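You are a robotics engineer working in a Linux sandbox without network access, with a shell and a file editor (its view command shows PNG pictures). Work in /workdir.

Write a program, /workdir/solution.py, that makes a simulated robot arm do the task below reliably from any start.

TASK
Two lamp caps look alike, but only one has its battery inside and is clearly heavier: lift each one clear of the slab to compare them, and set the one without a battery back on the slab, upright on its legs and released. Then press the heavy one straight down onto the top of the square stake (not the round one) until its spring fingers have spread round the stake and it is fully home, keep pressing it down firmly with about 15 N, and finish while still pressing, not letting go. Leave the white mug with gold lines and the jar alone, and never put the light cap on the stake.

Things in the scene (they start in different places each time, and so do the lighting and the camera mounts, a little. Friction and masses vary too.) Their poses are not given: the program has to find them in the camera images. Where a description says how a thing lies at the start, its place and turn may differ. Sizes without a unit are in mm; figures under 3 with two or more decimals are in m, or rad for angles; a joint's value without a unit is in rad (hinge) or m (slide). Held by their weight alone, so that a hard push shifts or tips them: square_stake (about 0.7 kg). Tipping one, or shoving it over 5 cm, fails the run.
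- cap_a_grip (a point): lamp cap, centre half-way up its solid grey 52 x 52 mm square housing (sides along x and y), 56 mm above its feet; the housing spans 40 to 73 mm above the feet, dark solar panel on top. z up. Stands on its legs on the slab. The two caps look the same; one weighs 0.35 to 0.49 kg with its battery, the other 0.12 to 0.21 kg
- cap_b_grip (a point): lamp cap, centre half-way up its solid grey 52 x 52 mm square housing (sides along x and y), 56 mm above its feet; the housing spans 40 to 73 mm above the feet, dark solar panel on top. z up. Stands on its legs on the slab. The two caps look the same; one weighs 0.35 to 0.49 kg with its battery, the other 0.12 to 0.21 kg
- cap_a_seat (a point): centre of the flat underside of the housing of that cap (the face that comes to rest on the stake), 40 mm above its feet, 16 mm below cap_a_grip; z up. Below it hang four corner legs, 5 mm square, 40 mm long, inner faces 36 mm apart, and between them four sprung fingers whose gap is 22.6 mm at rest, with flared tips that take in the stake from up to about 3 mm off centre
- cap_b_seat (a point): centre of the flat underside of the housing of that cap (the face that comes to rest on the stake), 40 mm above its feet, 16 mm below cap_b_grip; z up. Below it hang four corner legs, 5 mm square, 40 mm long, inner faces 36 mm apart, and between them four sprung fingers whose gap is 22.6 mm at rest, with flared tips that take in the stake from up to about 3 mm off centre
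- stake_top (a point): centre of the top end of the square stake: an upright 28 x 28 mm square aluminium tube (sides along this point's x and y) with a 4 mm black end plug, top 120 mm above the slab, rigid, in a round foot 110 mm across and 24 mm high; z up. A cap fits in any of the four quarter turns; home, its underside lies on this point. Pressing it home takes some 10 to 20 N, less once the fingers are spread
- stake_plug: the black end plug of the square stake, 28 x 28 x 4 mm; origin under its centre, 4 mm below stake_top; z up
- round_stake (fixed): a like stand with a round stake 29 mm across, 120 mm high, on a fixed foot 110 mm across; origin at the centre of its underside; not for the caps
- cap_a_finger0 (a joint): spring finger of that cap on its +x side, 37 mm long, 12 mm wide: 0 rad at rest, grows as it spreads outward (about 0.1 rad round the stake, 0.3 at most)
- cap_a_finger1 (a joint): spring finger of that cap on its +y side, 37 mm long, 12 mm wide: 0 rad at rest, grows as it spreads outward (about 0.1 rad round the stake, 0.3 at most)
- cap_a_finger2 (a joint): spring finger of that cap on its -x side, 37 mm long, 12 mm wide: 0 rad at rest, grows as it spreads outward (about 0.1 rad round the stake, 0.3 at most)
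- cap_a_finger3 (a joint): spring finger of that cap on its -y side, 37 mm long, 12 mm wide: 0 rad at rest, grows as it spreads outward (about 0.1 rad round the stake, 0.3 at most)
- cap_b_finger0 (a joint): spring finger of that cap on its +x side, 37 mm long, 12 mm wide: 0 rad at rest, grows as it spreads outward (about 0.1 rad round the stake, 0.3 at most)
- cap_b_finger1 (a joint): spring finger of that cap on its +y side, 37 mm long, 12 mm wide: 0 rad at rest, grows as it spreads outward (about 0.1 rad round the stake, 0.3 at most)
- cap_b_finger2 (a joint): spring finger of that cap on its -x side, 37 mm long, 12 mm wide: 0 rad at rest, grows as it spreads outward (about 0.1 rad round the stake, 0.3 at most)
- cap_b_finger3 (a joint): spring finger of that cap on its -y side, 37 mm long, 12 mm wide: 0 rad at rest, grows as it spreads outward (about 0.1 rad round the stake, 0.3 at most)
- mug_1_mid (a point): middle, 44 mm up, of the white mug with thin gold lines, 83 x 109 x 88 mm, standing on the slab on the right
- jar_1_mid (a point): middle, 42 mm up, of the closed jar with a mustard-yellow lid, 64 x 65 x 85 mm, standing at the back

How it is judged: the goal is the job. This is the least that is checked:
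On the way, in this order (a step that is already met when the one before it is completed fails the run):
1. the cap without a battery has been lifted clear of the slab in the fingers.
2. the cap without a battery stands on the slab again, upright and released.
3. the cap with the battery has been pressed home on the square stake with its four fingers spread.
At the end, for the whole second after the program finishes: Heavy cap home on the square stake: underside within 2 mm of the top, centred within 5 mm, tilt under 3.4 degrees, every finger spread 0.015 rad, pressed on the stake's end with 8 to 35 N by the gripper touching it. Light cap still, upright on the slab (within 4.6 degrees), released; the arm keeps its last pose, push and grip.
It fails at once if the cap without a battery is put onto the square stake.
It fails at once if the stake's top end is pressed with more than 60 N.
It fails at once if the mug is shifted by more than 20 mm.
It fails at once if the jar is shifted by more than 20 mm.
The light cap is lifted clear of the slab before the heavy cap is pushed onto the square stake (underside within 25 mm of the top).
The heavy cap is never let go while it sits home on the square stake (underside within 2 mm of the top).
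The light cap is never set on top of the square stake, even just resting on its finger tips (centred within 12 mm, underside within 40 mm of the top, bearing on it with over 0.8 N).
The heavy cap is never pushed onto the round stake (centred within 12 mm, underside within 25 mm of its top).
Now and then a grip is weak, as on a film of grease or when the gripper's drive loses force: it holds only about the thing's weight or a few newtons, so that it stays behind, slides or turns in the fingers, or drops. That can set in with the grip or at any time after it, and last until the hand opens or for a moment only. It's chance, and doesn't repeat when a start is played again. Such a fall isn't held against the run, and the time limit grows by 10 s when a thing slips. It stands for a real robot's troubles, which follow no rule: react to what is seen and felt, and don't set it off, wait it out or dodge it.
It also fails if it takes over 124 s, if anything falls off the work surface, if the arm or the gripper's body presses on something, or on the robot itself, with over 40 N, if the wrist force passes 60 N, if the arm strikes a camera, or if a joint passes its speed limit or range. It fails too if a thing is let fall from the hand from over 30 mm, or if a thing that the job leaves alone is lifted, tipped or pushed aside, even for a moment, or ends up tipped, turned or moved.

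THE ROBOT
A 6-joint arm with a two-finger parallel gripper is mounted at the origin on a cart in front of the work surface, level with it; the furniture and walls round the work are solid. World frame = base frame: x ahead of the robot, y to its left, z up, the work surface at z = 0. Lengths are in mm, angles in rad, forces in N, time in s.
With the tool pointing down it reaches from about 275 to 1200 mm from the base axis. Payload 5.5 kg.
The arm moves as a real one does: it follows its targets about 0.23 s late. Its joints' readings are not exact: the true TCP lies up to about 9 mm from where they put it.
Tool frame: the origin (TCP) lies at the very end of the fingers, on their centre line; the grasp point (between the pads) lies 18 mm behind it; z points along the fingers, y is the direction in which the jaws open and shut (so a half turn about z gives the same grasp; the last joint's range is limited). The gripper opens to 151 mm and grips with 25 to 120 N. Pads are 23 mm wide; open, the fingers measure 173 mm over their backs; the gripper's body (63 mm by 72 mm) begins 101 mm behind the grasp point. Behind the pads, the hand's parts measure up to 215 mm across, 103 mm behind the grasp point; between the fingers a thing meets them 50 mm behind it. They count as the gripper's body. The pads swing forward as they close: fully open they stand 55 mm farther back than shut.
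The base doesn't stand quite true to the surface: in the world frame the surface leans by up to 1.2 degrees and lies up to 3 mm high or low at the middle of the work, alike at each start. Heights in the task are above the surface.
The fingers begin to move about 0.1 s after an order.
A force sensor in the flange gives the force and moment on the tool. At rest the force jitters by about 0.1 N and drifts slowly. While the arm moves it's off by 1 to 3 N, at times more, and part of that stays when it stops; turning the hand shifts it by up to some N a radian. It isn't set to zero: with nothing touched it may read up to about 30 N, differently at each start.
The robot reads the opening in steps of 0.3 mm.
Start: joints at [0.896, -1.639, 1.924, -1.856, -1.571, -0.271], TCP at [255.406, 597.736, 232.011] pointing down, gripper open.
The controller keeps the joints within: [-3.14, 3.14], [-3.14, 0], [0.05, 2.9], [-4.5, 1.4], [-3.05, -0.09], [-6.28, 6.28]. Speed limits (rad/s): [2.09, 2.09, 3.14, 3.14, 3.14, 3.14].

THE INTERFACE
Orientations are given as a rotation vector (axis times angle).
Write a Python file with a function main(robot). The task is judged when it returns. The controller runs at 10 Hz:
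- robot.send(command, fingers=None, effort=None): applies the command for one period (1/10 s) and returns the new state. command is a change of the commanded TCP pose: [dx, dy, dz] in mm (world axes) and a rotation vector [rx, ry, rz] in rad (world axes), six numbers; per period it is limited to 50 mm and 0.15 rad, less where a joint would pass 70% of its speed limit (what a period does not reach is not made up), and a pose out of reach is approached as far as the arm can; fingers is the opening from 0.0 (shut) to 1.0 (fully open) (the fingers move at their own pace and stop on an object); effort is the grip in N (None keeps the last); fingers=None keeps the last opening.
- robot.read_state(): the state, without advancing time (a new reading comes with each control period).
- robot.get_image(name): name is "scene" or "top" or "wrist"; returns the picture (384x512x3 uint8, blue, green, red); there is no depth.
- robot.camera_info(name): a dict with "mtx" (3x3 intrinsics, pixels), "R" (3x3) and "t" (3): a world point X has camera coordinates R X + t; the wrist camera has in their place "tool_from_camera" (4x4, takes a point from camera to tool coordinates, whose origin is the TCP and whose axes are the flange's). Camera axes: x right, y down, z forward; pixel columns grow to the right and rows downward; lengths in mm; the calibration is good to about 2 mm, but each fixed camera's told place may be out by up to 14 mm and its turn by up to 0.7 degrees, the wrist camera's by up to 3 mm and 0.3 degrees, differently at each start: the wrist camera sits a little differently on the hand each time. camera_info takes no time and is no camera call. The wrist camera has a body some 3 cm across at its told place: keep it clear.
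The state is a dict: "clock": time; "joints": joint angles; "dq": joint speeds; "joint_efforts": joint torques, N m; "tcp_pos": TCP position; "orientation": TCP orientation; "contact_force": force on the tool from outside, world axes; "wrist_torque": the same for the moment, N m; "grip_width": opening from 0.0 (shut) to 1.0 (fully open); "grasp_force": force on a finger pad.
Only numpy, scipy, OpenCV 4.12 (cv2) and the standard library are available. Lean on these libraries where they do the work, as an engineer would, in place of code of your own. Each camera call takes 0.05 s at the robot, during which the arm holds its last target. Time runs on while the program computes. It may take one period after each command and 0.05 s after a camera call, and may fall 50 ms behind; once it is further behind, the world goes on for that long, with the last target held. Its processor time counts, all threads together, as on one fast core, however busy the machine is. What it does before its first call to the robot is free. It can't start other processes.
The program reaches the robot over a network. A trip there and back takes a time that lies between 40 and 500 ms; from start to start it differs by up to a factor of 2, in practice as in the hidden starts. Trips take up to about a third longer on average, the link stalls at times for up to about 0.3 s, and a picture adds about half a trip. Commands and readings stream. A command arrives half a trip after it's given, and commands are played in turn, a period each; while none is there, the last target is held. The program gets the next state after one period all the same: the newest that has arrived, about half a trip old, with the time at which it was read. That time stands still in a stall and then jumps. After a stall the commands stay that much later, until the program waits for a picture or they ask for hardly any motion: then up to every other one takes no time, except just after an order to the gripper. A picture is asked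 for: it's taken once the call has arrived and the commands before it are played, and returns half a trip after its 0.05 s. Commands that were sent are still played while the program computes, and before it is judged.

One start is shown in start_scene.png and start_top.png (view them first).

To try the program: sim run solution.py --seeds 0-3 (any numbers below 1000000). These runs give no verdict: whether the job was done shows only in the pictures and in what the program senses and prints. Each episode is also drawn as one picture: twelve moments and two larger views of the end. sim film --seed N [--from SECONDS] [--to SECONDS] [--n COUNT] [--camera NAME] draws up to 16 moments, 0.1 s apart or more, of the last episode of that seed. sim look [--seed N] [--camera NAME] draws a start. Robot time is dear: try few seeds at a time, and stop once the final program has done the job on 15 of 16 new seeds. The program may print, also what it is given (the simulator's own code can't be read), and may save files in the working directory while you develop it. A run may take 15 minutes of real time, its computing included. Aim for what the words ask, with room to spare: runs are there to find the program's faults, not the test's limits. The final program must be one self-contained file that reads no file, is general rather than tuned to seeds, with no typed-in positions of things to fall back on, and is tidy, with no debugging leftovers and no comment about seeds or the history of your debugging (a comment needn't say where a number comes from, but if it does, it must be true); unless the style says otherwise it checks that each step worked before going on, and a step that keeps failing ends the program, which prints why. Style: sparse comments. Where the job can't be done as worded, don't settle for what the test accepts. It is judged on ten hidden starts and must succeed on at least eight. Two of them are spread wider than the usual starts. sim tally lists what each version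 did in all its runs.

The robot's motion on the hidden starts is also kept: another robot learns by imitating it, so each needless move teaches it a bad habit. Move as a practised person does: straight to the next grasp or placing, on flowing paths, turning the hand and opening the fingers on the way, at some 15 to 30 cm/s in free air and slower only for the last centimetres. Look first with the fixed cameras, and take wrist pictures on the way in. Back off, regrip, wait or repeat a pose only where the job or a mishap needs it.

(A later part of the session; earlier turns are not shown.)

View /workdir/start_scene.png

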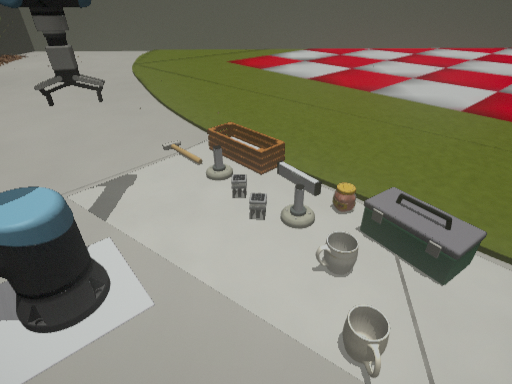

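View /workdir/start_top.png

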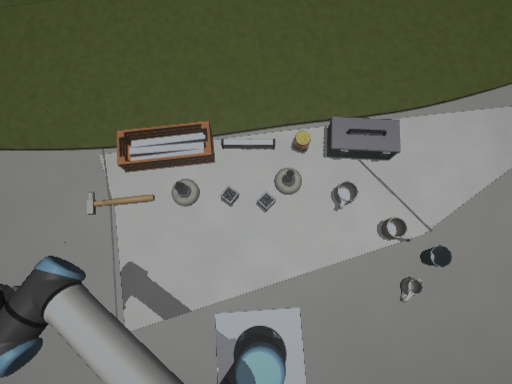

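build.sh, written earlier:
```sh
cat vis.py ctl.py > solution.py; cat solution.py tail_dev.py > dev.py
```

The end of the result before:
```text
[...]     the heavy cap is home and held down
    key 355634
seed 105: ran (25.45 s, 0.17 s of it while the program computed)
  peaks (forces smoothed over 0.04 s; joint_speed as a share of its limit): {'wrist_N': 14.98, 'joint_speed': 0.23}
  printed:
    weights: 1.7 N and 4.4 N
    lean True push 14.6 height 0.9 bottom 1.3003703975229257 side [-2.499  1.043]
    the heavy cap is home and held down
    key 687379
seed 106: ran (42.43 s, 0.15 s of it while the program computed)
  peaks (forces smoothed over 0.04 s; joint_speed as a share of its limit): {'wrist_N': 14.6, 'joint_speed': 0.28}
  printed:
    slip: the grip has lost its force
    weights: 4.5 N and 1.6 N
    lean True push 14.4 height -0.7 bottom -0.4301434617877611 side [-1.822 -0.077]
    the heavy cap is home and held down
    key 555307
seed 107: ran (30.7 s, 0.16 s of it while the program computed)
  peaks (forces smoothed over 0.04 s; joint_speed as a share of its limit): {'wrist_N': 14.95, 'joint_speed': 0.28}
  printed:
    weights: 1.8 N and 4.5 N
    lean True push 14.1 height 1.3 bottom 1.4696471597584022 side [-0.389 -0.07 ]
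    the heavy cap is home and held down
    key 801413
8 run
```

```bash
cd /workdir && sh build.sh && sim tally; wc -l solution.py; cat solution.py
```

```bash
cd /workdir && ls -t pics | head -20
```

```text
versions 1-3: 3 runs
version 4, dev.py: 4 runs, on seeds 2-5; peak wrist force 36 N, highest fall 0 mm, largest shift of a thing to be left alone 0 mm
version 5, e1.py: 1 runs, on seeds 6; peak wrist force 21 N, highest fall 0 mm, largest shift of a thing to be left alone 0 mm
version 6, e2.py: 3 runs, on seeds 7-9; peak wrist force 33 N, highest fall 100 mm, largest shift of a thing to be left alone 0 mm
version 7, dev.py: 6 runs, on seeds 10-15; peak wrist force 43 N, highest fall 0 mm, largest shift of a thing to be left alone 0 mm
version 8, e2.py: 3 runs, on seeds 7-9; peak wrist force 45 N, highest fall 116 mm, largest shift of a thing to be left alone 0 mm
version 9, e3.py: 1 runs, on seeds 10; peak wrist force 18 N, highest fall 0 mm, largest shift of a thing to be left alone 0 mm
version 10, e4.py: 1 runs, on seeds 16; peak wrist force 14 N, highest fall 0 mm, largest shift of a thing to be left alone 0 mm
version 11, e5.py: 1 runs, on seeds 17; peak wrist force 48 N, highest fall 0 mm, largest shift of a thing to be left alone 0 mm
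version 12, e4.py: 1 runs, on seeds 18; peak wrist force 13 N, highest fall 0 mm, largest shift of a thing to be left alone 0 mm
version 13, e5.py: 1 runs, on seeds 19; peak wrist force 17 N, highest fall 0 mm, largest shift of a thing to be left alone 0 mm
version 14, e3.py: 1 runs, on seeds 20; peak wrist force 20 N, highest fall 0 mm, largest shift of a thing to be left alone 0 mm
version 15, dev.py: 8 runs, on seeds 100-107; peak wrist force 16 N, highest fall 0 mm, largest shift of a thing to be left alone 0 mm
The program as it stands hasn't run.
1115 solution.py
"""Weigh two lamp caps, put the light one back and press the heavy one onto the square stake.

Lengths are in mm, angles in rad, forces in N. A pose is a 4x4 matrix; a cap's origin lies between its feet.
"""
from collections import deque
from contextlib import suppress
from dataclasses import dataclass

import cv2
import numpy as np
from scipy.ndimage import gaussian_filter1d
from scipy.optimize import least_squares
from scipy.spatial.distance import cdist
from scipy.spatial.transform import Rotation

cv2.setNumThreads(1)

CAP_TOP, CAP_MIDDLE, CAP_SEAT, CAP_WIDTH = 73.0, 56.0, 40.0, 52.0
PANEL_HALF, CELL = 20.0, 10.0
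STAKE_TOP, STAKE_HALF, ROUND_RADIUS, FOOT_RADIUS = 120.0, 14.0, 14.2, 55.0
QUARTER = np.pi / 2
UP = np.array([0.0, 0.0, 1.0])


class Failed(Exception):
    """A step could not be done."""


class Slipped(Exception):
    """The cap is no longer firmly in the fingers."""


# ---------------------------------------------------------------- geometry

def pose(position, rotvec=(0.0, 0.0, 0.0)):
    T = np.eye(4)
    T[:3, :3] = Rotation.from_rotvec(rotvec).as_matrix()
    T[:3, 3] = position
    return T


def upright(position, yaw):
    return pose(position, yaw * UP)


def downward(position, yaw):
    return upright(position, yaw) @ pose((0, 0, 0), (np.pi, 0, 0))


def shifted(T, offset):
    return pose(offset) @ T


def apply(T, points):
    return np.asarray(points, float) @ T[:3, :3].T + T[:3, 3]


def turn_between(A, B):
    return Rotation.from_matrix(B[:3, :3] @ A[:3, :3].T).as_rotvec()


def yaw_of(T):
    return np.arctan2(T[1, 0], T[0, 0])


def tilt_of(T):
    return np.arccos(np.clip(T[2, 2], -1, 1))


def wrap(angle, period=2 * np.pi):
    return (angle + period / 2) % period - period / 2


def apart(a, b):
    return np.linalg.norm(np.asarray(a)[:2] - np.asarray(b)[:2])


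# ---------------------------------------------------------------- vision

@dataclass
class View:
    image: np.ndarray
    K: np.ndarray
    camera: np.ndarray

    def __post_init__(self):
        self.from_world = np.linalg.inv(self.camera)
        self.grey = None if self.image is None else self.image.astype(np.float32).mean(2)

    def project(self, points):
        p = apply(self.from_world, points) @ self.K.T
        return p[..., :2] / p[..., 2:]

    def flatten(self, layer, plane, half, step):
        """A layer of the picture resampled on the xy plane of a pose, `half` mm either side of its origin."""
        n = int(half / step)
        grid = np.array([[step, 0, -n * step], [0, step, -n * step], [0, 0, 1]])
        H = self.K @ (self.from_world @ plane)[:3, [0, 1, 3]] @ grid
        return cv2.warpPerspective(layer, H, (2 * n + 1,) * 2, flags=cv2.INTER_LINEAR | cv2.WARP_INVERSE_MAP,
                                   borderMode=cv2.BORDER_REPLICATE)


def mesh(half, step, yaw=0.0):
    n = int(half / step)
    x, y = np.meshgrid(*[np.arange(-n, n + 1, dtype=np.float32) * step] * 2)
    c, s = float(np.cos(yaw)), float(np.sin(yaw))
    return c * x + s * y, c * y - s * x


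def best_spot(scores, step):
    """Best entry of a stack of centred score maps: layer, (x, y) and score."""
    k, row, col = np.unravel_index(np.argmax(scores), scores.shape)
    return k, (np.array([col, row]) - scores.shape[1] // 2) * step, scores[k, row, col]


def stroke(a, b, n, bright, ridge=False):
    """Model points along a line: position, direction, side on which it is brighter, whether it is a thin bright line."""
    a, b = np.array(a, float), np.array(b, float)
    return [np.r_[p, (b - a) / np.linalg.norm(b - a), bright, ridge] for p in np.linspace(a, b, n)]


def panel_model():
    rows = []
    for k in range(4):
        side = upright((0, 0, CAP_TOP), k * QUARTER)
        out = side[:3, 0]
        for cell in (-1.5, -0.5, 0.5, 1.5):
            y0, y1 = cell * CELL - 2.2, cell * CELL + 2.2
            rows += stroke(*apply(side, [(PANEL_HALF, y0, 0), (PANEL_HALF, y1, 0)]), 3, out)
            for x in (CELL, 0.0)[:1 + (k < 2)]:
                rows += stroke(*apply(side, [(x, y0, 0), (x, y1, 0)]), 3, out, ridge=True)
    return np.array(rows)


def feet_model():
    """The ends of the two legs on a cap's +x side."""
    rows = []
    for y in (-20.5, 20.5):
        rows += stroke((23, y - 1, 0), (23, y + 1, 0), 6, (1, 0, 0))
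    return np.array(rows)


def plug_model():
    rows = []
    for k in range(4):
        side = upright((0, 0, 0), k * QUARTER)
        rows += stroke(*apply(side, [(STAKE_HALF, -11, 0), (STAKE_HALF, 11, 0)]), 14, side[:3, 0])
    return np.array(rows)


PANEL, FEET, PLUG = panel_model(), feet_model(), plug_model()


def find_edges(view, T, model, reach):
    """For each model point the nearby picture edge: its pixel, normal and strength (0 to 1)."""
    points = apply(T, model[:, :3])
    pixels = view.project(points)
    along = view.project(points + model[:, 3:6] @ T[:3, :3].T) - pixels
    bright = view.project(points + model[:, 6:9] @ T[:3, :3].T) - pixels
    normal = along[:, ::-1] * [1, -1] / np.linalg.norm(along, axis=1, keepdims=True)
    normal *= np.sign((normal * bright).sum(1, keepdims=True))
    offsets = np.arange(-reach, reach + 0.01, 0.125)

    def profile(shift):
        at = pixels[:, None] + (offsets + shift)[:, None] * normal[:, None]
        return cv2.remap(view.grey, at.astype(np.float32), None, cv2.INTER_CUBIC, borderMode=cv2.BORDER_REPLICATE)

    response = np.where(model[:, 9:] > 0, profile(0) - (profile(-1.5) + profile(1.5)) / 2, profile(0.8) - profile(-0.8))
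    peak = np.argmax(response * (1 - 0.5 * (offsets / reach) ** 2), axis=1)
    for _ in range(6):
        around = np.clip(peak[:, None] + [0, -1, 1], 0, len(offsets) - 1)
        peak = around[np.arange(len(peak)), np.take_along_axis(response, around, 1).argmax(1)]
    strength = np.clip(response[np.arange(len(peak)), peak] / 12, 0, 1) * (abs(offsets[peak]) < reach)
    return pixels + offsets[peak, None] * normal, normal, strength


def fit_edges(view, T, model, sigma, reaches=(2.5, 1.5, 1.25)):
    """Pose near T (within `sigma`, in its own axes) that lays the model on the picture, and the share that agrees."""
    sigma = np.array(sigma, float)
    pivot = pose(np.median(model[:, :3], axis=0) * UP)

    def moved(x):
        return T @ pivot @ pose(x[:3] * sigma[:3], x[3:] * sigma[3:]) @ np.linalg.inv(pivot)

    def misses(x):
        return ((view.project(apply(moved(x), model[:, :3])) - pixels) * normal).sum(1)

    x = np.zeros(6)
    for reach in reaches:
        pixels, normal, strength = find_edges(view, moved(x), model, reach)
        for _ in range(2):
            weight = strength / np.hypot(1, misses(x) / (0.2 * reach))
            x = least_squares(lambda x: np.r_[misses(x) * weight, 0.5 * x], x, max_nfev=2, x_scale=10).x
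    return moved(x), np.mean((abs(misses(x)) < 0.6) & (strength > 0.3))


def band_pass(layer, step):
    return np.tanh(4 * (cv2.GaussianBlur(layer, (0, 0), 0.8 / step) - cv2.GaussianBlur(layer, (0, 0), 2.5 / step)))


def spot_panel(view, guess, reach, yaws, step=1.25):
    """Coarse pose of a cap whose panel lies about in the same plane as that of `guess`, and the match."""
    flat = band_pass(view.flatten(np.log(view.grey + 8), guess @ pose(CAP_TOP * UP), reach + 24, step), step)
    scores = []
    for yaw in yaws:
        x, y = map(abs, mesh(24, step, yaw))
        line = np.minimum(np.minimum(x, abs(x - CELL)), np.minimum(y, abs(y - CELL)))
        look = np.maximum(np.clip(1 - line / 1.5, 0, 1), np.clip(np.maximum(x, y) - PANEL_HALF + 0.5, 0, 1))
        scores.append(cv2.matchTemplate(flat, band_pass(look, step), cv2.TM_CCOEFF_NORMED))
    k, xy, score = best_spot(np.array(scores), step)
    return guess @ upright((*xy, 0), yaws[k]), score


def see_standing_cap(view, position, reach=35):
    """Pose of an upright cap near a position, or None."""
    T, score = spot_panel(view, pose(position), reach, np.radians(np.arange(-45, 45, 6)))
    T, share = fit_edges(view, T, PANEL, (5, 5, 10, 0.004, 0.004, 0.1))
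    return T if score > 0.4 and share > 0.55 else None


def see_held_cap(view, expected):
    """Pose of the cap in the fingers, which may have slid along its axis, or None."""
    for slide in (0, -11, 11, -22, 22, -33, 33):
        T, score = spot_panel(view, expected @ pose(slide * UP), 10, np.radians(np.arange(-8, 9, 4)))
        if score > 0.35:
            T, _ = fit_edges(view, T, PANEL, (3, 3, 6, 0.004, 0.03, 0.1))
            T, share = fit_edges(view, T, np.vstack([PANEL, FEET]), (3, 3, 5, 0.004, 0.05, 0.1), (2.5, 1.5))
            if share > 0.55:
                return T
    return None


def box(x, y, z):
    return np.array([(a, b, c) for a in x for b in y for c in z], float)


def sketch_cap(view, T, corner, size):
    """Log-brightness drawing of a cap, as it would appear in a square of the picture."""
    thin = [(apply(upright((0, 0, 0), k * QUARTER), part), -1.5) for k in range(4)
            for part in (box((18, 23), (18, 23), (0, CAP_SEAT)), box((11.3, 14.5), (-6, 6), (3, CAP_SEAT)))]
    housing = [(box((-26, 26), (-26, 26), (CAP_SEAT, CAP_TOP)), -0.4)]
    eye = apply(np.linalg.inv(T), view.camera[:3, 3])[2]
    parts = housing + thin if eye < CAP_SEAT else thin + housing
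    if eye > CAP_TOP:
        parts.append((box((-PANEL_HALF, PANEL_HALF), (-PANEL_HALF, PANEL_HALF), (CAP_TOP,)), -1.1))
    canvas = np.zeros((3 * size, 3 * size), np.float32)
    for corners, shade in parts:
        pixels = np.round((view.project(apply(T, corners)) - corner) * 3 + 1).astype(np.int32)
        cv2.fillConvexPoly(canvas, cv2.convexHull(pixels), shade)
    return cv2.resize(canvas, (size, size), interpolation=cv2.INTER_AREA)


def toppled(spot, yaw, quarters):
    """Pose of a cap with its housing over a spot, tipped by one or two quarter turns toward the direction `yaw`."""
    rest = CAP_WIDTH / 2 if quarters == 1 else CAP_TOP - CAP_MIDDLE
    return upright(spot + rest * UP, yaw) @ pose((0, 0, 0), (0, quarters * QUARTER, 0)) @ pose(-CAP_MIDDLE * UP)


def see_toppled_cap(view, spot):
    """Pose of a cap lying on its side or on its top near a spot on the slab, or None."""
    def detail(layer):
        return cv2.GaussianBlur(layer, (0, 0), 1.0) - cv2.GaussianBlur(layer, (0, 0), 5.0)

    picture, size = detail(np.log(view.grey + 10)), 111
    yaws = np.radians(np.arange(0, 360, 8))
    options = [(1, yaw) for yaw in yaws] + [(2, yaw) for yaw in yaws[yaws < QUARTER]]
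    for reach in (40, 6):
        centre = np.round(view.project(spot + 30 * UP))
        window = cv2.getRectSubPix(picture, (size + 2 * reach,) * 2, tuple(centre))
        sketches = [detail(sketch_cap(view, toppled(spot, yaw, quarters), centre - size // 2, size))
                    for quarters, yaw in options]
        k, shift, score = best_spot(np.array([cv2.matchTemplate(window, s, cv2.TM_CCOEFF_NORMED) for s in sketches]), 1)
        ray = view.camera[:3, :3] @ np.linalg.solve(view.K, np.r_[view.project(spot + 30 * UP) + shift, 1])
        spot = view.camera[:3, 3] + ray * (spot[2] + 30 - view.camera[2, 3]) / ray[2] - 30 * UP
        quarters, yaw = options[k]
        options = [(quarters, yaw + turn) for turn in np.radians(np.arange(-10, 11, 2))]
    return toppled(spot, yaw, quarters) if score > 0.42 else None


def edge_field(layers, floor):
    """Edge direction (as a doubled angle, so that it is blind to which side is darker) times edge strength."""
    gx, gy = (np.atleast_3d(cv2.Sobel(layers, -1, *order)) for order in ((1, 0), (0, 1)))
    total = (gx * gx + gy * gy).sum(2) + floor ** 2
    return np.dstack([(gx * gx - gy * gy).sum(2) / total, (2 * gx * gy).sum(2) / total])


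def outline_match(field, distance, width):
    """How well the edges of a field follow the zero line of a distance map, for each shift of it."""
    rim = np.exp(-0.5 * (distance / width) ** 2)
    return cv2.matchTemplate(field, edge_field(distance, 1e-3) * (rim / rim.sum())[..., None], cv2.TM_CCORR)


def see_stake(view, position, reach, step=0.8):
    """Pose of the stake top near a position, and how well a square and a round outline fit it."""
    blue, green, red = cv2.split(np.log(cv2.GaussianBlur(view.image.astype(np.float32), (0, 0), 0.7) + 20))
    layers = np.dstack([(blue + green + red) / 3, blue - red])
    foot = edge_field(view.flatten(layers, pose(position - (STAKE_TOP - 12) * UP), reach + 64, 2 * step), 0.15)
    foot = outline_match(foot, np.hypot(*mesh(64, 2 * step)) - FOOT_RADIUS + 0.5, 1.5)
    flat = view.flatten(layers, pose(position), reach + 24, step)
    field = edge_field(flat, 0.12)
    foot = cv2.dilate(cv2.resize(foot, (len(field) - len(mesh(24, step)[0]) + 1,) * 2), np.ones((11, 11)))
    yaws = np.radians(np.arange(-45, 45, 5))
    outlines = [np.maximum(*map(abs, mesh(24, step, yaw))) - STAKE_HALF for yaw in yaws]
    outlines.append(np.hypot(*mesh(24, step)) - ROUND_RADIUS)
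    fits = np.array([outline_match(field, distance, 0.7) for distance in outlines])
    k, xy, square = best_spot(fits[:-1] + foot, step)
    _, round_xy, round_ = best_spot(fits[-1:] + foot, step)
    square, round_ = square - foot.max(), round_ - foot.max()
    if round_ > square:
        return pose(position + np.r_[round_xy, 0]), square, round_
    T = upright(position + np.r_[xy, 0], yaws[k])
    return fit_edges(view, T, PLUG, (3, 3, 2.5, 0.001, 0.001, 0.1), (1.5, 1.25))[0], square, round_


class Overview:
< truncated lines 331-788 >
...rip a standing cap; returns the force on the empty hand there."""
        arm = self.arm
        if cap.seen:
            yaw = min(self.grasp_yaws(cap))[1]
        else:
            self.sight(cap)
            yaw = yaw_of(arm.target) + wrap(yaw_of(cap.pose) - yaw_of(arm.target), QUARTER)
        self.picked_at = downward(cap.pose[:3, 3] + GRASP_HEIGHT * UP, yaw)
        if np.linalg.norm(self.picked_at[:3, 3] - arm.position) > 3 or abs(yaw - yaw_of(arm.target)) > 0.05:
            self.travel(self.picked_at)
            arm.hold(2)
        else:
            self.picked_at = arm.target
        self.held = downward(GRASP_HEIGHT * UP, 0)
        return self.close(effort)

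    def weigh(self, cap):
        arm = self.arm
        empty = self.pick(cap, LIGHT_GRIP)
        arm.move(shifted(self.picked_at, LIFT * UP), speed=100)
        arm.settle()
        cap.weight = empty[2] - arm.hold(3)[2]
        self.check_held(*arm.look(), 5)
        self.true_up_camera()
        return cap.weight

    def land(self, goal, doubt):
        """Lower the held cap to the hand pose `goal`, feeling for the slab over the last `doubt` mm, and let go."""
        arm = self.arm
        arm.watch = None
        if np.linalg.norm(goal[:3, 3] - arm.position) > LIFT + 15:
            self.travel(shifted(goal, 25 * UP), TRAVEL_HEIGHT + 25, None)
        arm.move(shifted(goal, doubt * UP), opening=EASED)
        hanging = arm.force[2]
        steps = int(np.ceil(doubt / (0.5 if doubt < 4 else 0.25)))
        for _ in range(steps):
            if arm.force[2] - hanging > 5:
                break
            arm.step(shifted(arm.target, -doubt / steps * UP))
        arm.hold(max(2 - steps, 1))
        self.release()

    def put_down(self, cap):
        """Stand the cap where it was picked up, allowing for it hanging lower than it did."""
        slid = apply(self.held, box((-23, 23), (-23, 23), (0,)))[:, 2].max() - GRASP_HEIGHT
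        floor = 0.0 if slid > -4 else -np.inf
        highest, lowest = max(slid + 1.5, floor), max(slid - 3.5, floor)
        self.land(shifted(self.picked_at, (0.4 + lowest) * UP), highest - lowest)
        if not self.stands_near(cap, cap.pose[:3, 3], 15):
            self.find_again(cap)

    # ---- mishaps

    def stands_near(self, cap, spot, reach, view=None):
        T = see_standing_cap(view or self.arm.look()[0], spot, reach)
        if T is None or any(apart(T[:3, 3], other.pose[:3, 3]) < 30 for other in self.caps if other is not cap):
            return False
        cap.pose = T
        return True

    def recover(self, cap):
        """After a slip, get to where the cap stands upright in a known place and the hand is open."""
        arm = self.arm
        arm.watch = None
        standing = False
        if self.holding:
            with suppress(Slipped):
                standing = self.find_held(*arm.look())[2, 3] < cap.pose[2, 3] + 3
        if self.holding and not standing:
            return self.put_down(cap)
        self.release()
        if apart(arm.state['tcp_pos'], self.picked_at[:3, 3]) > 60:
            return self.find_again(cap, far=True)
        if arm.position[2] < 100:
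            arm.hold(3)
            if self.stands_near(cap, cap.pose[:3, 3], 20):
                return
        self.find_again(cap)

    def find_again(self, cap, far=False):
        """Find a cap that has fallen, and stand it up if it has toppled."""
        arm = self.arm
        spot, occupied = cap.pose[:3, 3], None
        for _ in range(7):
            if far:
                self.travel(self.start, opening=MAX_OPENING)
                arm.hold(2)
                now = self.look_from_top()
                taken = [t.pose[:3, 3] - self.top_error for t in self.caps + self.stakes if t is not cap]
                xy = now.newcomer(self.overview, taken)
                if xy is None:
                    raise Failed('the fallen cap is nowhere to be seen')
                spot, cap.weight = np.r_[xy + self.top_error[:2], spot[2]], None
                occupied = now.occupied() + self.top_error[:2]
                occupied = occupied[np.linalg.norm(occupied - spot[:2], axis=1) > 70]
            hand = downward(spot + 190 * UP, yaw_of(arm.target))
            self.travel(shifted(hand, -hand[:3, :3] @ STAKE_IN_VIEW))
            arm.hold(1)
            view = arm.look()[0]
            if self.stands_near(cap, spot, 45, view):
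                return
            T = see_toppled_cap(view, spot)
            if T is None and far:
                raise Failed('the fallen cap cannot be made out')
            far = T is None
            if far:
                continue
            if occupied is None:
                occupied = self.overview.occupied() + self.top_error[:2]
                occupied = occupied[np.linalg.norm(occupied - cap.pose[:2, 3], axis=1) > 70]
            try:
                spot = self.tip_up(T, spot[2], Room(occupied, self.stakes, [c for c in self.caps if c is not cap]))
            except Slipped as why:
                print(f'slip: {why}')
                self.release()
                far = True
        raise Failed('the fallen cap cannot be stood up')

    def tip_up(self, T, slab, room):
        """Turn a toppled cap a quarter toward upright or, if the hand has no room to lean, move it to where it has.

        The hand grips leaning 45 degrees one way and puts down leaning 45 degrees the other. Returns the new spot.
        """
        arm = self.arm
        spot = np.r_[apply(T, CAP_MIDDLE * UP)[:2], slab]
        on_side = abs(T[2, 2]) < 0.5
        headings = [np.arctan2(T[1, 2], T[0, 2])] if on_side else yaw_of(T) + QUARTER * np.arange(4)
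        for lean in (QUARTER / 2, 0.0):
            grips = [(heading, flip) for heading in headings for flip in (0, np.pi)]
            heading, flip = max(grips, key=lambda g: min(room.gap(leaning(spot, g[0], lean, g[1])), 25)
                                - np.linalg.norm(turn_between(arm.target, leaning(spot, g[0], lean, g[1]))))
            grip = leaning(spot, heading, lean, flip)
            if room.gap(grip) > (8 if lean else -8):
                break
        else:
            raise Failed('the fallen cap lies too close to something else to be gripped')
        bench, facing = room.bench(spot, heading, flip)
        self.travel(grip)
        arm.hold(2)
        self.close(1.5 * LIGHT_GRIP)
        rise = CAP_MIDDLE - CAP_WIDTH / 2 if on_side and lean else 0.0
        goal = leaning(bench + (rise - 5) * UP, facing, -lean, flip)
        self.travel(shifted(goal, 25 * UP), TRAVEL_HEIGHT + 55, None)
        self.land(goal, 11.0)
        arm.hold(2)
        return bench

    # ---- the stake

    def over_stake(self, stake, yaw, gap):
        """Hand pose that has the cap's legs in line with the stake and its underside `gap` above the top."""
        hand = downward((0, 0, 0), yaw)
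        tips, seat = apply(hand @ self.held, [8 * UP, CAP_SEAT * UP])
        return shifted(hand, stake.top + [-tips[0], -tips[1], gap - seat[2]])

    def matching_yaw(self, stake):
        now = yaw_of(self.arm.target)
        if not stake.yaw_known:
            return now
        return now + wrap(yaw_of(stake.pose) - yaw_of(self.arm.target @ self.held), QUARTER)

    def line_up(self):
        """Bring the held cap beside the square stake's top and measure the two in one picture."""
        arm = self.arm
        missed = False
        for _ in range(TRIES):
            stake = self.square
            yaw = self.matching_yaw(stake)
            goal = self.over_stake(stake, yaw, CAP_SEAT + 22)
            goal = shifted(goal, -goal[:3, :3] @ STAKE_IN_VIEW * (1.5 if missed else 1))
            self.travel(goal, goal[2, 3] + 5, None)
            arm.hold(2)
            view, hand = arm.look()
            self.check_held(view, hand, 12)
            missed = not self.note_stake(stake, view, 40 if missed else 24)
            if not missed and stake is self.square and abs(self.matching_yaw(stake) - yaw) < 0.2:
                return stake
        raise Failed('the square stake is not to be made out')

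    def mount(self, cap):
        arm = self.arm
        if cap.weight is None:
            self.weigh(cap)
            if cap.weight < self.light_weight + 0.8:
                self.put_down(cap)
                raise Failed('the cap found after the fall is not the heavy one')
        elif self.held is None:
            self.pick(cap, FIRM_GRIP)
        arm.effort = FIRM_GRIP
        for _ in range(TRIES):
            if self.press_on(self.line_up(), cap.weight):
                print('the heavy cap is home and held down')
                return
            print('the cap is stuck above the stake; lining up again')
        raise Failed('the cap will not go onto the stake')

    def gap_above(self, stake):
        return apply(self.find_held(*self.arm.look()), CAP_SEAT * UP)[2] - stake.top[2]

    def press_on(self, stake, weight):
        """Press the cap home and keep pressing; False if it jams on the way."""
        arm = self.arm
        hanging = arm.force.copy()
        home = self.over_stake(stake, self.matching_yaw(stake), 0)
        arm.move(shifted(home, 41 * UP), [np.r_[home[:2, 3], arm.position[2]]], speed=120, radius=16)
        for _ in range(TRIES):
            arm.watch = None
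            press, gripped = Press(arm, home, hanging, weight), self.held
            firm = press.spread() and press.slide_home()
            try:
                gap = self.gap_above(stake)
            except Slipped:
                if firm:
                    return True
                press.lift_off(0)
                raise
            if gap < 10:
                if not (firm and abs(press.push - PRESS) < 4):
                    self.press_harder(press, stake)
                return True
            slid = gripped[2, 3] - self.held[2, 3]
            if slid < 4 or tilt_of(arm.target @ self.held) > 0.06:
                press.lift_off(gap)
                return False
            print('slip: the fingers slide on the cap while it rests on the stake')
            arm.step(opening=CAP_WIDTH + 20)
            arm.hold(1)
            arm.move(shifted(home, (press.height + slid) * UP), speed=60)
            arm.hold(1)
            self.held = gripped
            with suppress(Slipped):
                self.close(FIRM_GRIP)
        raise Failed('the fingers keep sliding on the cap')

    def press_harder(self, press, stake):
        """The cap is home, so the hand must not open, but the push has not held."""
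        print('slip: the push does not hold; gripping harder')
        self.arm.effort = FULL_GRIP
        if press.lean() or press.push > 0.75 * PRESS:
            return
        before = self.gap_above(stake)
        press.rise(8)
        gap = self.gap_above(stake)
        if gap - before > 5:
            press.lift_off(gap)
            raise Slipped('the grip is too weak to press with')
        if not press.lean():
            raise Failed(f'the cap is home, but the grip is too weak to press with more than {press.push:.0f} N')


class Press:
    """Pushes the held cap down the stake. Heights count from the hand's expected pose with the cap home.

    The arm is a spring, so keeping the target within a set lead of the measured height bounds the force
    however late the readings are.
    """

    def __init__(self, arm, home, hanging, weight):
        self.arm, self.home, self.hanging, self.weight = arm, home, hanging, weight
        self.z = arm.position[2] - home[2, 3]
        self.side = np.zeros(2)
        self.braced = 0.0
        self.bottom = None
        base = arm.state['joints'][0]
        self.outward = np.array([np.cos(base), np.sin(base)])

    @property
    def height(self):
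        return self.arm.state['tcp_pos'][2] - self.home[2, 3] + GIVE * self.weight

    @property
    def load(self):
        """Force with which the stake bears the cap."""
        return self.arm.force[2] - self.hanging[2]

    def go(self, z, brace=None):
        """One step that yields to side forces and braces against the arm's outward give."""
        self.z = z
        self.braced += 0.25 * (self.load - self.braced) if brace is None else 0.6 * (brace - self.braced)
        if self.load > 1.5:
            self.side = np.clip(self.side + 0.004 * (self.arm.force - self.hanging)[:2], -3, 3)
        self.arm.step(shifted(self.home, np.r_[self.side - GIVE * self.braced * self.outward, z]))

    @property
    def push(self):
        return self.load - self.weight

    def spread(self):
        """Creep until the spring fingers snap over the stake's end; False if it jams or no snap comes."""
        peak = peak_height = 0.0
        for _ in range(150):
            if self.height < SNAP_TO_HOME - 11 or self.load > JAM:
                break
            self.go(min(self.z, max(self.z - 0.7, self.height - 3.2)))
            if self.load > peak:
                peak, peak_height = self.load, self.height
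            if peak > self.weight + 3 and self.load < 0.65 * peak and self.height < peak_height - 0.5:
                self.bottom = peak_height - SNAP_TO_HOME
                return True
        self.go(max(self.z, self.height - GIVE * PRESS))
        return False

    def slide_home(self):
        for z in np.interp(-np.cos(np.linspace(0, np.pi, 10)[1:]), (-1, 1), (self.z, self.bottom + 0.5)):
            self.go(z)
        return self.lean(self.bottom)

    def lean(self, bottom=None):
        """Lean on the cap until the push is right and steady; False if the fingers slide instead."""
        bottom = self.height if bottom is None else bottom
        want = PRESS + self.weight
        lead, readings = GIVE * want, deque(maxlen=4)
        for _ in range(50):
            if self.load > 0.6 * want:
                self.go(self.height - lead, lead / GIVE)
            else:
                z = max(self.z - 0.3, min(self.height, bottom + 0.2) - lead)
                self.go(z, max(self.load, (bottom - z) / GIVE) if self.height > bottom - 0.5 else None)
            if not readings or self.arm.state['clock'] > readings[-1][0]:
                readings.append((self.arm.state['clock'], self.push, self.height))
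            if len(readings) == 4 and self.load > 0.6 * want and np.all(np.ptp(readings, axis=0)[1:] < (1.2, 0.1)):
                if abs(self.push - PRESS) < 2:
                    return True
                lead = np.clip(lead + 0.1 * GIVE * (PRESS - self.push), 1, 3)
            if self.height < bottom - 2.5:
                break
        return False

    def rise(self, distance):
        self.z, self.braced = self.height + distance, 0.0
        self.arm.move(shifted(self.home, np.r_[self.side, self.z]), speed=40)
        self.arm.hold(2)

    def lift_off(self, gap):
        """Draw the cap straight up until its feet clear the stake."""
        self.rise(CAP_SEAT + 15 - gap)


def main(robot):
    try:
        Job(robot).run()
    except Failed as why:
        print(f'Stopped: {why}')
```

```text
film_34_107.png
film_34_106.png
film_34_105.png
film_34_104.png
film_34_103.png
film_34_102.png
film_34_101.png
film_34_100.png
film_26_20.png
part_1_18.png
film_25_19.png
film_24_18.png
film_23_17.png
film_22_16.png
film_21_10.png
part_0_7.png
film_20_9.png
film_20_8.png
film_20_7.png
film_17_15.png
```

```bash
cd /workdir && sed -n 300,775p solution.py
```

View /workdir/pics/film_34_106.png

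```text
    field = edge_field(flat, 0.12)
    foot = cv2.dilate(cv2.resize(foot, (len(field) - len(mesh(24, step)[0]) + 1,) * 2), np.ones((11, 11)))
    yaws = np.radians(np.arange(-45, 45, 5))
    outlines = [np.maximum(*map(abs, mesh(24, step, yaw))) - STAKE_HALF for yaw in yaws]
    outlines.append(np.hypot(*mesh(24, step)) - ROUND_RADIUS)
    fits = np.array([outline_match(field, distance, 0.7) for distance in outlines])
    k, xy, square = best_spot(fits[:-1] + foot, step)
    _, round_xy, round_ = best_spot(fits[-1:] + foot, step)
    square, round_ = square - foot.max(), round_ - foot.max()
    if round_ > square:
        return pose(position + np.r_[round_xy, 0]), square, round_
    T = upright(position + np.r_[xy, 0], yaws[k])
    return fit_edges(view, T, PLUG, (3, 3, 2.5, 0.001, 0.001, 0.1), (1.5, 1.25))[0], square, round_


class Overview:
    """The work area in the top camera's picture."""
    CENTRE, HALF, STEP = np.array([700.0, 0.0]), 460, 2.5

    def __init__(self, view):
        self.view = view
        colour = view.image.astype(np.float32)
        self.shade = np.log(view.grey + 10)
        saturation = np.ptp(colour, axis=2) / (colour.max(2) + 15)
        self.tint = np.clip(5 * saturation - 1, 0, 1) * (colour.argmax(2) > 0).astype(np.float32)
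        self.speckle = np.minimum(abs(self.shade - cv2.medianBlur(self.shade, 3)) / 0.12, 1)

    def level(self, layer, z):
        return self.view.flatten(layer, pose((*self.CENTRE, z)), self.HALF, self.STEP)

    def ring_mean(self, layer, inner, outer):
        r = np.hypot(*mesh(outer, self.STEP))
        ring = ((r >= inner) & (r <= outer)).astype(np.float32)
        return cv2.filter2D(layer, -1, ring / ring.sum())

    def best_two(self, scores, spacing, taken=()):
        x, y = mesh(self.HALF, self.STEP)
        found = []
        for _ in range(2):
            for p in [*taken, *(f[1] for f in found)]:
                scores = np.where(np.hypot(x + self.CENTRE[0] - p[0], y + self.CENTRE[1] - p[1]) < spacing, -9, scores)
            k, xy, score = best_spot(scores, self.STEP)
            found.append((k, self.CENTRE + xy, score))
        return found

    def roundness(self, layer, radius):
        distance = np.hypot(*mesh(radius + 8, self.STEP)) - radius
        field = cv2.copyMakeBorder(edge_field(layer, 0.06), *[len(distance) // 2] * 4, cv2.BORDER_CONSTANT)
        return outline_match(field, distance, 2.0)

    def stands(self):
        """Round, smooth, colourless feet with a dark collar and a dark plug above."""
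        foot = cv2.GaussianBlur(self.level(self.shade, 12), (0, 0), 0.8)
        disc = self.ring_mean(foot, 32, 46)
        score = self.roundness(foot, FOOT_RADIUS - 1) + 0.5 * self.roundness(self.level(self.shade, 26), 25)
        score += np.minimum(disc - self.ring_mean(foot, 0, 20), 0.2)
        score += np.minimum(disc - self.ring_mean(self.level(self.shade, STAKE_TOP), 0, 11), 0.3)
        score -= self.ring_mean(self.level(2 * self.tint + self.speckle, 12), 0, 44)
        return [xy for _, xy, s in self.best_two(score[None], 95) if s > 0.6]

    def caps(self, stands):
        """Dark, speckled, colourless squares with plain slab round them."""
        lid = cv2.copyMakeBorder(self.level(self.shade, CAP_TOP), *[14] * 4, cv2.BORDER_REPLICATE)
        yaws = np.radians(np.arange(0, 90, 9))
        looks = [np.interp(np.maximum(*map(abs, mesh(35, self.STEP, yaw))), [19, 23, 25, 29], [0, 0.8, 0.8, 1])
                 for yaw in yaws]
        score = np.array([cv2.matchTemplate(lid, look.astype(np.float32), cv2.TM_CCOEFF_NORMED) for look in looks])
        speckle, tint = self.level(self.speckle, CAP_TOP), self.level(self.tint, CAP_TOP)
        score += 1.5 * np.minimum(self.ring_mean(speckle, 0, 21), 0.5) - 2 * self.ring_mean(tint, 0, 45)
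        score -= self.ring_mean(speckle, 42, 62) + self.ring_mean(tint, 45, 110)
        return [upright((*xy, 0), yaws[k]) for k, xy, s in self.best_two(score, 65, stands) if s > 0.9]

    def clutter(self, centre, yaw):
        """Share of the fingers' room on either side of a cap that is taken by something bright or coloured."""
        plane = upright((*centre[:2], CAP_TOP), yaw)
        shade, tint = (self.view.flatten(layer, plane, 150, self.STEP) for layer in (self.shade, self.tint))
        x, y = map(abs, mesh(150, self.STEP))
        taken = (shade > np.percentile(shade, 75) + 0.12) | (tint > 0.5)
        return taken[(x < 25) & (y > 40) & (y < 80)].mean()

    def newcomer(self, earlier, taken):
        """Where something has turned up since an earlier picture, away from the taken places, or None."""
        changed = cv2.dilate((abs(self.shade - earlier.shade) > 0.15).astype(np.float32), np.ones((3, 3)))
        busy = np.linalg.norm(edge_field(self.shade, 0.8), axis=2)
        _, xy, score = self.best_two(self.ring_mean(self.level(changed * busy, 30), 0, 35)[None], 50, taken)[0]
        return xy if score > 0.15 else None

    def occupied(self):
        """Points of the work area where there seems to be more than bare slab."""
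        busy = self.ring_mean(self.level(self.speckle, 50), 0, 14) > 0.22
        mask = (busy | (self.level(self.tint, 50) > 0.5))[::4, ::4]
        return np.dstack(mesh(self.HALF, self.STEP))[::4, ::4][mask] + self.CENTRE


# ---------------------------------------------------------------- arm

PERIOD = 0.1
MAX_OPENING = 151.0
SPEED, ACCELERATION = 260.0, 600.0
MM_PER_RAD = 190.0
LAG = np.array([1.0, 0.7, 0.35, 0.16, 0.07, 0.03])  # share of each of the latest steps that the arm has yet to make
GIVE = 0.087  # mm that the arm yields, upward and outward alike, per N pushing up on the tool
HAND_OUTLINE = np.array([(155, 384), (155, 215), (215, 192), (245, 192), (245, 250), (350, 250), (350, 192), (480, 210),
                         (512, 384)], np.float32)  # the open hand in the wrist picture


def rounded(points, radius):
    """Dense path along a polyline with its corners rounded off."""
    points = [p for i, p in enumerate(points) if i == 0 or np.linalg.norm(p - points[i - 1]) > 0.01]
    legs = np.linalg.norm(np.diff(points, axis=0), axis=1)
    path = [points[0]]
    t = np.linspace(0, 1, 16)[:, None]
    for i in range(1, len(points) - 1):
        before = min(radius / legs[i - 1], 1.0 if i == 1 else 0.5)
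        after = min(radius / legs[i], 1.0 if i == len(points) - 2 else 0.5)
        a, b = points[i] + before * (points[i - 1] - points[i]), points[i] + after * (points[i + 1] - points[i])
        path += list((1 - t) ** 2 * a + 2 * t * (1 - t) * points[i] + t ** 2 * b)
    return np.array(path + [points[-1]])


class Arm:
    def __init__(self, robot):
        self.robot = robot
        self.state = robot.read_state()
        self.target = pose(self.state['tcp_pos'], self.state['orientation'])
        self.recent = np.zeros((len(LAG), 6))
        info = robot.camera_info('wrist')
        self.K, self.mount = info['mtx'], info['tool_from_camera']
        self.effort = None
        self.watch = None

    @property
    def position(self):
        return self.target[:3, 3]

    @property
    def opening(self):
        return self.state['grip_width'] * MAX_OPENING

    @property
    def force(self):
        return self.state['contact_force']

    def step(self, target=None, opening=None):
        target = self.target if target is None else target
        change = np.r_[target[:3, 3] - self.position, turn_between(self.target, target)]
        self.state = self.robot.send(change, None if opening is None else opening / MAX_OPENING, self.effort)
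        self.target = target
        self.recent = np.vstack([change, self.recent[:-1]])
        if self.watch:
            self.watch()

    def hold(self, periods):
        """Stay put; returns the mean force."""
        forces = []
        for _ in range(periods):
            self.step()
            forces.append(self.force)
        return np.mean(forces, axis=0)

    def settle(self):
        """Wait until the readings show the arm at rest on its target."""
        for _ in range(20):
            if np.linalg.norm(self.state['tcp_pos'] - self.position) < 2 and abs(self.state['dq']).max() < 0.02:
                return
            self.step()

    def move(self, goal, via=(), speed=SPEED, radius=70.0, opening=None, turn_above=-np.inf):
        """One flowing motion past the via points, turning only where the TCP is above `turn_above`."""
        start, turn = self.target, turn_between(self.target, goal)
        path = rounded([np.array(p, float) for p in (self.position, *via, goal[:3, 3])], radius)
        along = np.r_[0, np.cumsum(np.linalg.norm(np.diff(path, axis=0), axis=1) + 1e-6)]
        path = np.column_stack([np.interp(np.linspace(0, along[-1], 200), along, c) for c in path.T])
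        free = gaussian_filter1d((path[1:, 2] > turn_above) + 1e-6, 5)
        share = np.r_[0, np.cumsum(free)] / free.sum()
        ds = np.hypot(along[-1] / 199, np.diff(share) * np.linalg.norm(turn) * MM_PER_RAD)
        s = np.r_[0, np.cumsum(ds)]
        v = np.minimum(speed, np.sqrt(np.minimum(2 * s, 1.2 * (s[-1] - s)) * ACCELERATION))
        time = np.r_[0, np.cumsum(2 * ds / (v[1:] + v[:-1]))]
        for t in np.linspace(0, time[-1], int(np.ceil(time[-1] / PERIOD)) + 1)[1:]:
            T = pose((0, 0, 0), turn * np.interp(t, time, share)) @ start
            T[:3, 3] = [np.interp(t, time, c) for c in path.T]
            self.step(T, opening)
            opening = None

    def view_from(self, hand, image=None):
        return View(image, self.K, hand @ self.mount)

    def look(self):
        """A wrist picture and the hand's pose when it was taken."""
        behind = LAG @ self.recent
        hand = pose((0, 0, 0), -behind[3:]) @ self.target
        hand[:3, 3] = self.position - behind[:3]
        image = self.robot.get_image('wrist')
        self.state = self.robot.read_state()
        self.recent[:] = 0
        return self.view_from(hand, image), hand

    def can_see(self, hand, point, size):
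        """Whether a thing would be inside the wrist picture and not behind the open hand."""
        view = self.view_from(hand)
        u, v = view.project(point)
        r = size * view.K[0, 0] / apply(view.from_world, point)[2]
        return r < u < 512 - r and r < v < 384 - r and cv2.pointPolygonTest(HAND_OUTLINE, (u, v), True) < -r


# ---------------------------------------------------------------- job

OPEN = 84.0
EASED = CAP_WIDTH - 0.25  # an opening that carries a cap but lets it slide under a hard push
LIGHT_GRIP, FIRM_GRIP, FULL_GRIP = 25.0, 60.0, 120.0
GRASP_POINT = 18.0
GRASP_HEIGHT = 37.5
LIFT = 35.0
TRAVEL_HEIGHT = 160.0
STAKE_IN_VIEW = np.array([45.0, -12.0, 0.0])  # tool-frame offset at which the stake shows beside the held cap
PRESS, JAM = 15.0, 26.0
SNAP_TO_HOME = 26.8  # travel from the greatest spreading force to home
TRIES = 4


@dataclass(eq=False)
class Cap:
    pose: np.ndarray
    seen: bool = False
    weight: float | None = None


@dataclass(eq=False)
class Stake:
    pose: np.ndarray
    squareness: float = 0.0
    yaw_known: bool = False

    @property
    def top(self):
        return self.pose[:3, 3]


def leaning(spot, heading, lean, flip):
    """Hand pose for gripping a cap that is toppled at a spot, the wrist leaning toward `heading`."""
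    return (upright(spot + CAP_WIDTH / 2 * UP, heading) @ pose((0, 0, 0), (0, lean, 0)) @ downward((0, 0, 0), flip)
            @ pose(GRASP_POINT * UP))


class Room:
    """What stands about on the slab, as upright cylinders, against the hand as spheres in the tool frame."""
    HAND = np.array([(0, 48, -20, 14), (0, -48, -20, 14), (0, 52, -65, 26), (0, -52, -65, 26), (0, 30, -110, 36),
                     (0, -30, -110, 36), (0, 0, -165, 48), (80, -25, -223, 28), (0, 0, -260, 65)], float)

    def __init__(self, occupied, stakes, caps):
        known = [(*s.top[:2], 20, STAKE_TOP + 8) for s in stakes] + [(*s.top[:2], FOOT_RADIUS, 28) for s in stakes]
        known += [(*c.pose[:2, 3], 36, CAP_TOP + 8) for c in caps]
        other = occupied[cdist(occupied, np.array(known)[:, :2]).min(1) > 70]
        self.things = np.vstack([known, np.column_stack([other, np.zeros(len(other)), np.full(len(other), 120)])])

    def gap(self, hand, spheres=HAND):
        centres = apply(hand, spheres[:, :3])
        across = np.maximum(cdist(centres[:, :2], self.things[:, :2]) - self.things[:, 2], 0)
        above = np.maximum(centres[:, 2:] - self.things[:, 3], 0)
        wrist_reach = np.linalg.norm(apply(hand, -400 * UP)[:2])
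        return min((np.hypot(across, above) - spheres[:, 3:]).min(), wrist_reach - 350)

    def bench(self, spot, heading, flip):
        """The nearest place and heading with room for the cap and for the hand leaning either way."""
        spheres = np.vstack([self.HAND, (0, 0, -GRASP_POINT, 60)])
        places = [spot] + [np.array([x, y, spot[2]]) for x in range(400, 601, 50) for y in range(-250, 251, 50)]

        def merit(option):
            place, facing = option
            gap = min(self.gap(leaning(place, facing, lean, flip), spheres) for lean in (QUARTER / 2, -QUARTER / 2))
            return min(gap, 25) - 0.01 * apart(place, spot) - 2 * abs(facing - heading)

        return max(((place, heading + turn) for place in places for turn in np.radians(np.arange(-90, 91, 30))), key=merit)


class Job:
    def __init__(self, robot):
        self.robot = robot
        self.arm = Arm(robot)
        self.start = self.arm.target
        self.overview = self.look_from_top()
        self.top_error = None
        stands = self.overview.stands()
        self.stakes = [Stake(pose((*xy, STAKE_TOP))) for xy in stands]
        self.caps = [Cap(T) for T in self.overview.caps(stands)]
        if len(self.stakes) < 2 or len(self.caps) < 2:
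            raise Failed('the top camera does not show two caps and two stakes')
        self.held = None  # pose of the gripped cap in the tool frame
        self.picked_at = None
        self.best_grip = None
        self.light_weight = None

    def run(self):
        first, second = sorted(self.caps, key=lambda cap: apart(cap.pose[:3, 3], self.arm.position))
        for _ in range(2):
            weights = [self.retry(self.weigh, first)]
            self.put_down(first)
            weights.append(self.retry(self.weigh, second))
            print('weights: {:.1f} N and {:.1f} N'.format(*weights))
            if np.ptp(weights) > 0.8:
                break
            self.put_down(second)
            first, second = second, first
        else:
            raise Failed('the two caps feel equally heavy')
        self.light_weight = min(weights)
        if weights[0] > weights[1]:
            self.put_down(second)
        self.retry(self.mount, (first, second)[np.argmax(weights)])

    def retry(self, step, cap):
        for _ in range(TRIES):
            try:
                return step(cap)
            except Slipped as why:
                print(f'slip: {why}')
                self.recover(cap)
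        raise Failed('the cap keeps slipping out of the fingers')

    # ---- looking

    def look_from_top(self):
        info = self.robot.camera_info('top')
        from_world = np.vstack([np.column_stack([info['R'], info['t']]), [0, 0, 0, 1]])
        return Overview(View(self.robot.get_image('top'), info['mtx'], np.linalg.inv(from_world)))

    @property
    def square(self):
        return max(self.stakes, key=lambda stake: stake.squareness)

    def stakes_to_see(self):
        if abs(self.stakes[0].squareness - self.stakes[1].squareness) < 0.15:
            return self.stakes
        return [] if self.square.yaw_known else [self.square]

    def note_stake(self, stake, view, reach=24):
        nearest = min((cap for cap in self.caps if cap.seen), key=lambda cap: apart(cap.pose[:3, 3], stake.top))
        T, square, round_ = see_stake(view, np.r_[stake.top[:2], nearest.pose[2, 3] + STAKE_TOP], reach)
        if max(square, round_) < 0.45:
            return False
        stake.squareness += square - round_
        if square > round_ or stake is not self.square:
            stake.pose, stake.yaw_known = T, square > round_
        return square > round_

    def grasp_yaws(self, cap):
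        """The hand's four possible turns at a cap, each with a cost in mm of travel."""
        centre = cap.pose[:3, 3]
        now = yaw_of(self.arm.target)
        things = [(s.top, 22) for s in self.stakes] + [(c.pose[:3, 3], 25) for c in self.caps if c is not cap]
        options = []
        for k in range(4):
            yaw = now + wrap(yaw_of(cap.pose) + k * QUARTER - now)
            cost = 100 * abs(yaw - now) + 2000 * self.overview.clutter(centre - (0 if self.top_error is None else self.top_error), yaw)
            for point, radius in things:
                local = abs(apply(np.linalg.inv(upright(centre, yaw)), point)[:2])
                room = np.linalg.norm(np.maximum(local - [25, OPEN / 2 + 32], 0)) - radius
                cost += 15 * max(0, 20 - room)
            if abs(self.arm.state['joints'][5] - (yaw - now)) < 4.5:
                options.append((cost, yaw))
        return options

    def viewpoint(self, cap):
        """Hand pose on the way to a cap from which it shows, and if it costs little a stake yet to be seen."""
        centre, here = cap.pose[:3, 3], self.arm.position
        wanted = self.stakes_to_see()
        above = np.r_[centre[:2], TRAVEL_HEIGHT]
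        offsets = np.array([(x, y, z) for x in range(-150, 151, 30) for y in range(-150, 151, 30) for z in (0, 40, 80)])
        start = np.r_[here[:2], max(here[2], TRAVEL_HEIGHT)]
        detours = np.linalg.norm(above + offsets - start, axis=1) + 1.3 * np.linalg.norm(offsets, axis=1)
        margin = 52 if self.top_error is None else 38
        best = (np.inf, None)
        for cost, yaw in sorted(self.grasp_yaws(cap))[:2]:
            hand = downward(above, yaw)
            for i in np.argsort(detours):
                if cost + detours[i] >= best[0]:
                    break
                trial = hand.copy()
                trial[:3, 3] += offsets[i]
                if self.arm.can_see(trial, centre + CAP_TOP * UP, 44):
                    blind = wanted and not any(self.arm.can_see(trial, s.top, margin) for s in wanted)
                    best = min(best, (cost + detours[i] + 250 * bool(blind), trial), key=lambda b: b[0])
        return best[1]

    def sight(self, cap):
        """Fix a cap's pose with a wrist picture on the way to it."""
        self.travel(self.viewpoint(cap))
        view, hand = self.arm.look()
        T = see_standing_cap(view, cap.pose[:3, 3])
        if T is None:
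            self.travel(downward(np.r_[cap.pose[:2, 3], TRAVEL_HEIGHT + 40], yaw_of(hand)))
            view, hand = self.arm.look()
            T = see_standing_cap(view, cap.pose[:3, 3], 60)
        if T is None:
            raise Failed('a cap is not to be seen where it should stand')
        if self.top_error is None:
            self.top_error = T[:3, 3] - cap.pose[:3, 3]
            for thing in self.caps + self.stakes:
                thing.pose = shifted(thing.pose, self.top_error)
        cap.pose, cap.seen = T, True
        for stake in self.stakes_to_see():
            if self.arm.can_see(hand, stake.top, 21):
                self.note_stake(stake, view)

    def find_held(self, view, hand):
        """Update the cap's pose in the hand from a picture; returns its pose in the world."""
        T = see_held_cap(view, hand @ self.held)
        if T is None:
            raise Slipped('the cap is not where it was gripped')
        self.held = np.linalg.inv(hand) @ T
        return T

    def check_held(self, view, hand, allowed):
        if tilt_of(self.find_held(view, hand)) > 0.05:
            raise Slipped('the cap has turned in the fingers')
        if self.held[2, 3] - GRASP_HEIGHT > allowed:
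            raise Slipped('the cap has slid down in the fingers')

    def true_up_camera(self):
        """The pads centre the cap, so any offset seen along their axis is an error of the camera's mount."""
        error = [0, apply(self.held, CAP_MIDDLE * UP)[1], 0]
        self.arm.mount = shifted(self.arm.mount, -np.array(error))
        self.held = shifted(self.held, -np.array(error))

    # ---- handling

    def travel(self, goal, height=TRAVEL_HEIGHT, opening=OPEN):
        """Go over the stakes' tops to a pose, leaving and entering the space between them vertically."""
        here, there = self.arm.position, goal[:3, 3]
        via = [np.r_[p[:2], height] for p in (here, there) if p[2] < height - 10]
        if apart(here, there) < 12 and np.linalg.norm(turn_between(self.arm.target, goal)) < 0.2:
            via = []
        self.arm.move(goal, via, opening=opening, turn_above=height - 45)

    @property
    def holding(self):
        return abs(self.arm.opening - CAP_WIDTH) < 8 and self.arm.state['grasp_force'] > 1

    def feel_grip(self):
        force = self.arm.state['grasp_force']
        self.best_grip = max(self.best_grip, force)
        if not self.holding:
            raise Slipped('the fingers do not have the cap')
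        if force < 0.65 * self.best_grip:
            raise Slipped('the grip has lost its force')

    def close(self, effort):
        """Grip and see that the grip is steady; returns the force read just before the pads touched."""
        arm = self.arm
        free = [arm.force]
        arm.effort = self.best_grip = effort
        arm.step(opening=0.0)
        for _ in range(25):
            if arm.opening < CAP_WIDTH + 8:
                break
            free.append(arm.force)
            arm.step()
        for _ in range(6):
            if arm.state['grasp_force'] > 0.85 * effort:
                break
            arm.step()
        arm.watch = self.feel_grip
        arm.hold(2)
        return np.mean(free[-3:], axis=0)

    def release(self):
        arm = self.arm
        arm.watch = self.held = None
        arm.step(opening=OPEN)
        arm.hold(2)

    def pick(self, cap, effort):
        """Grip a standing cap; returns the force on the empty hand there."""
        arm = self.arm
        if cap.seen:
```

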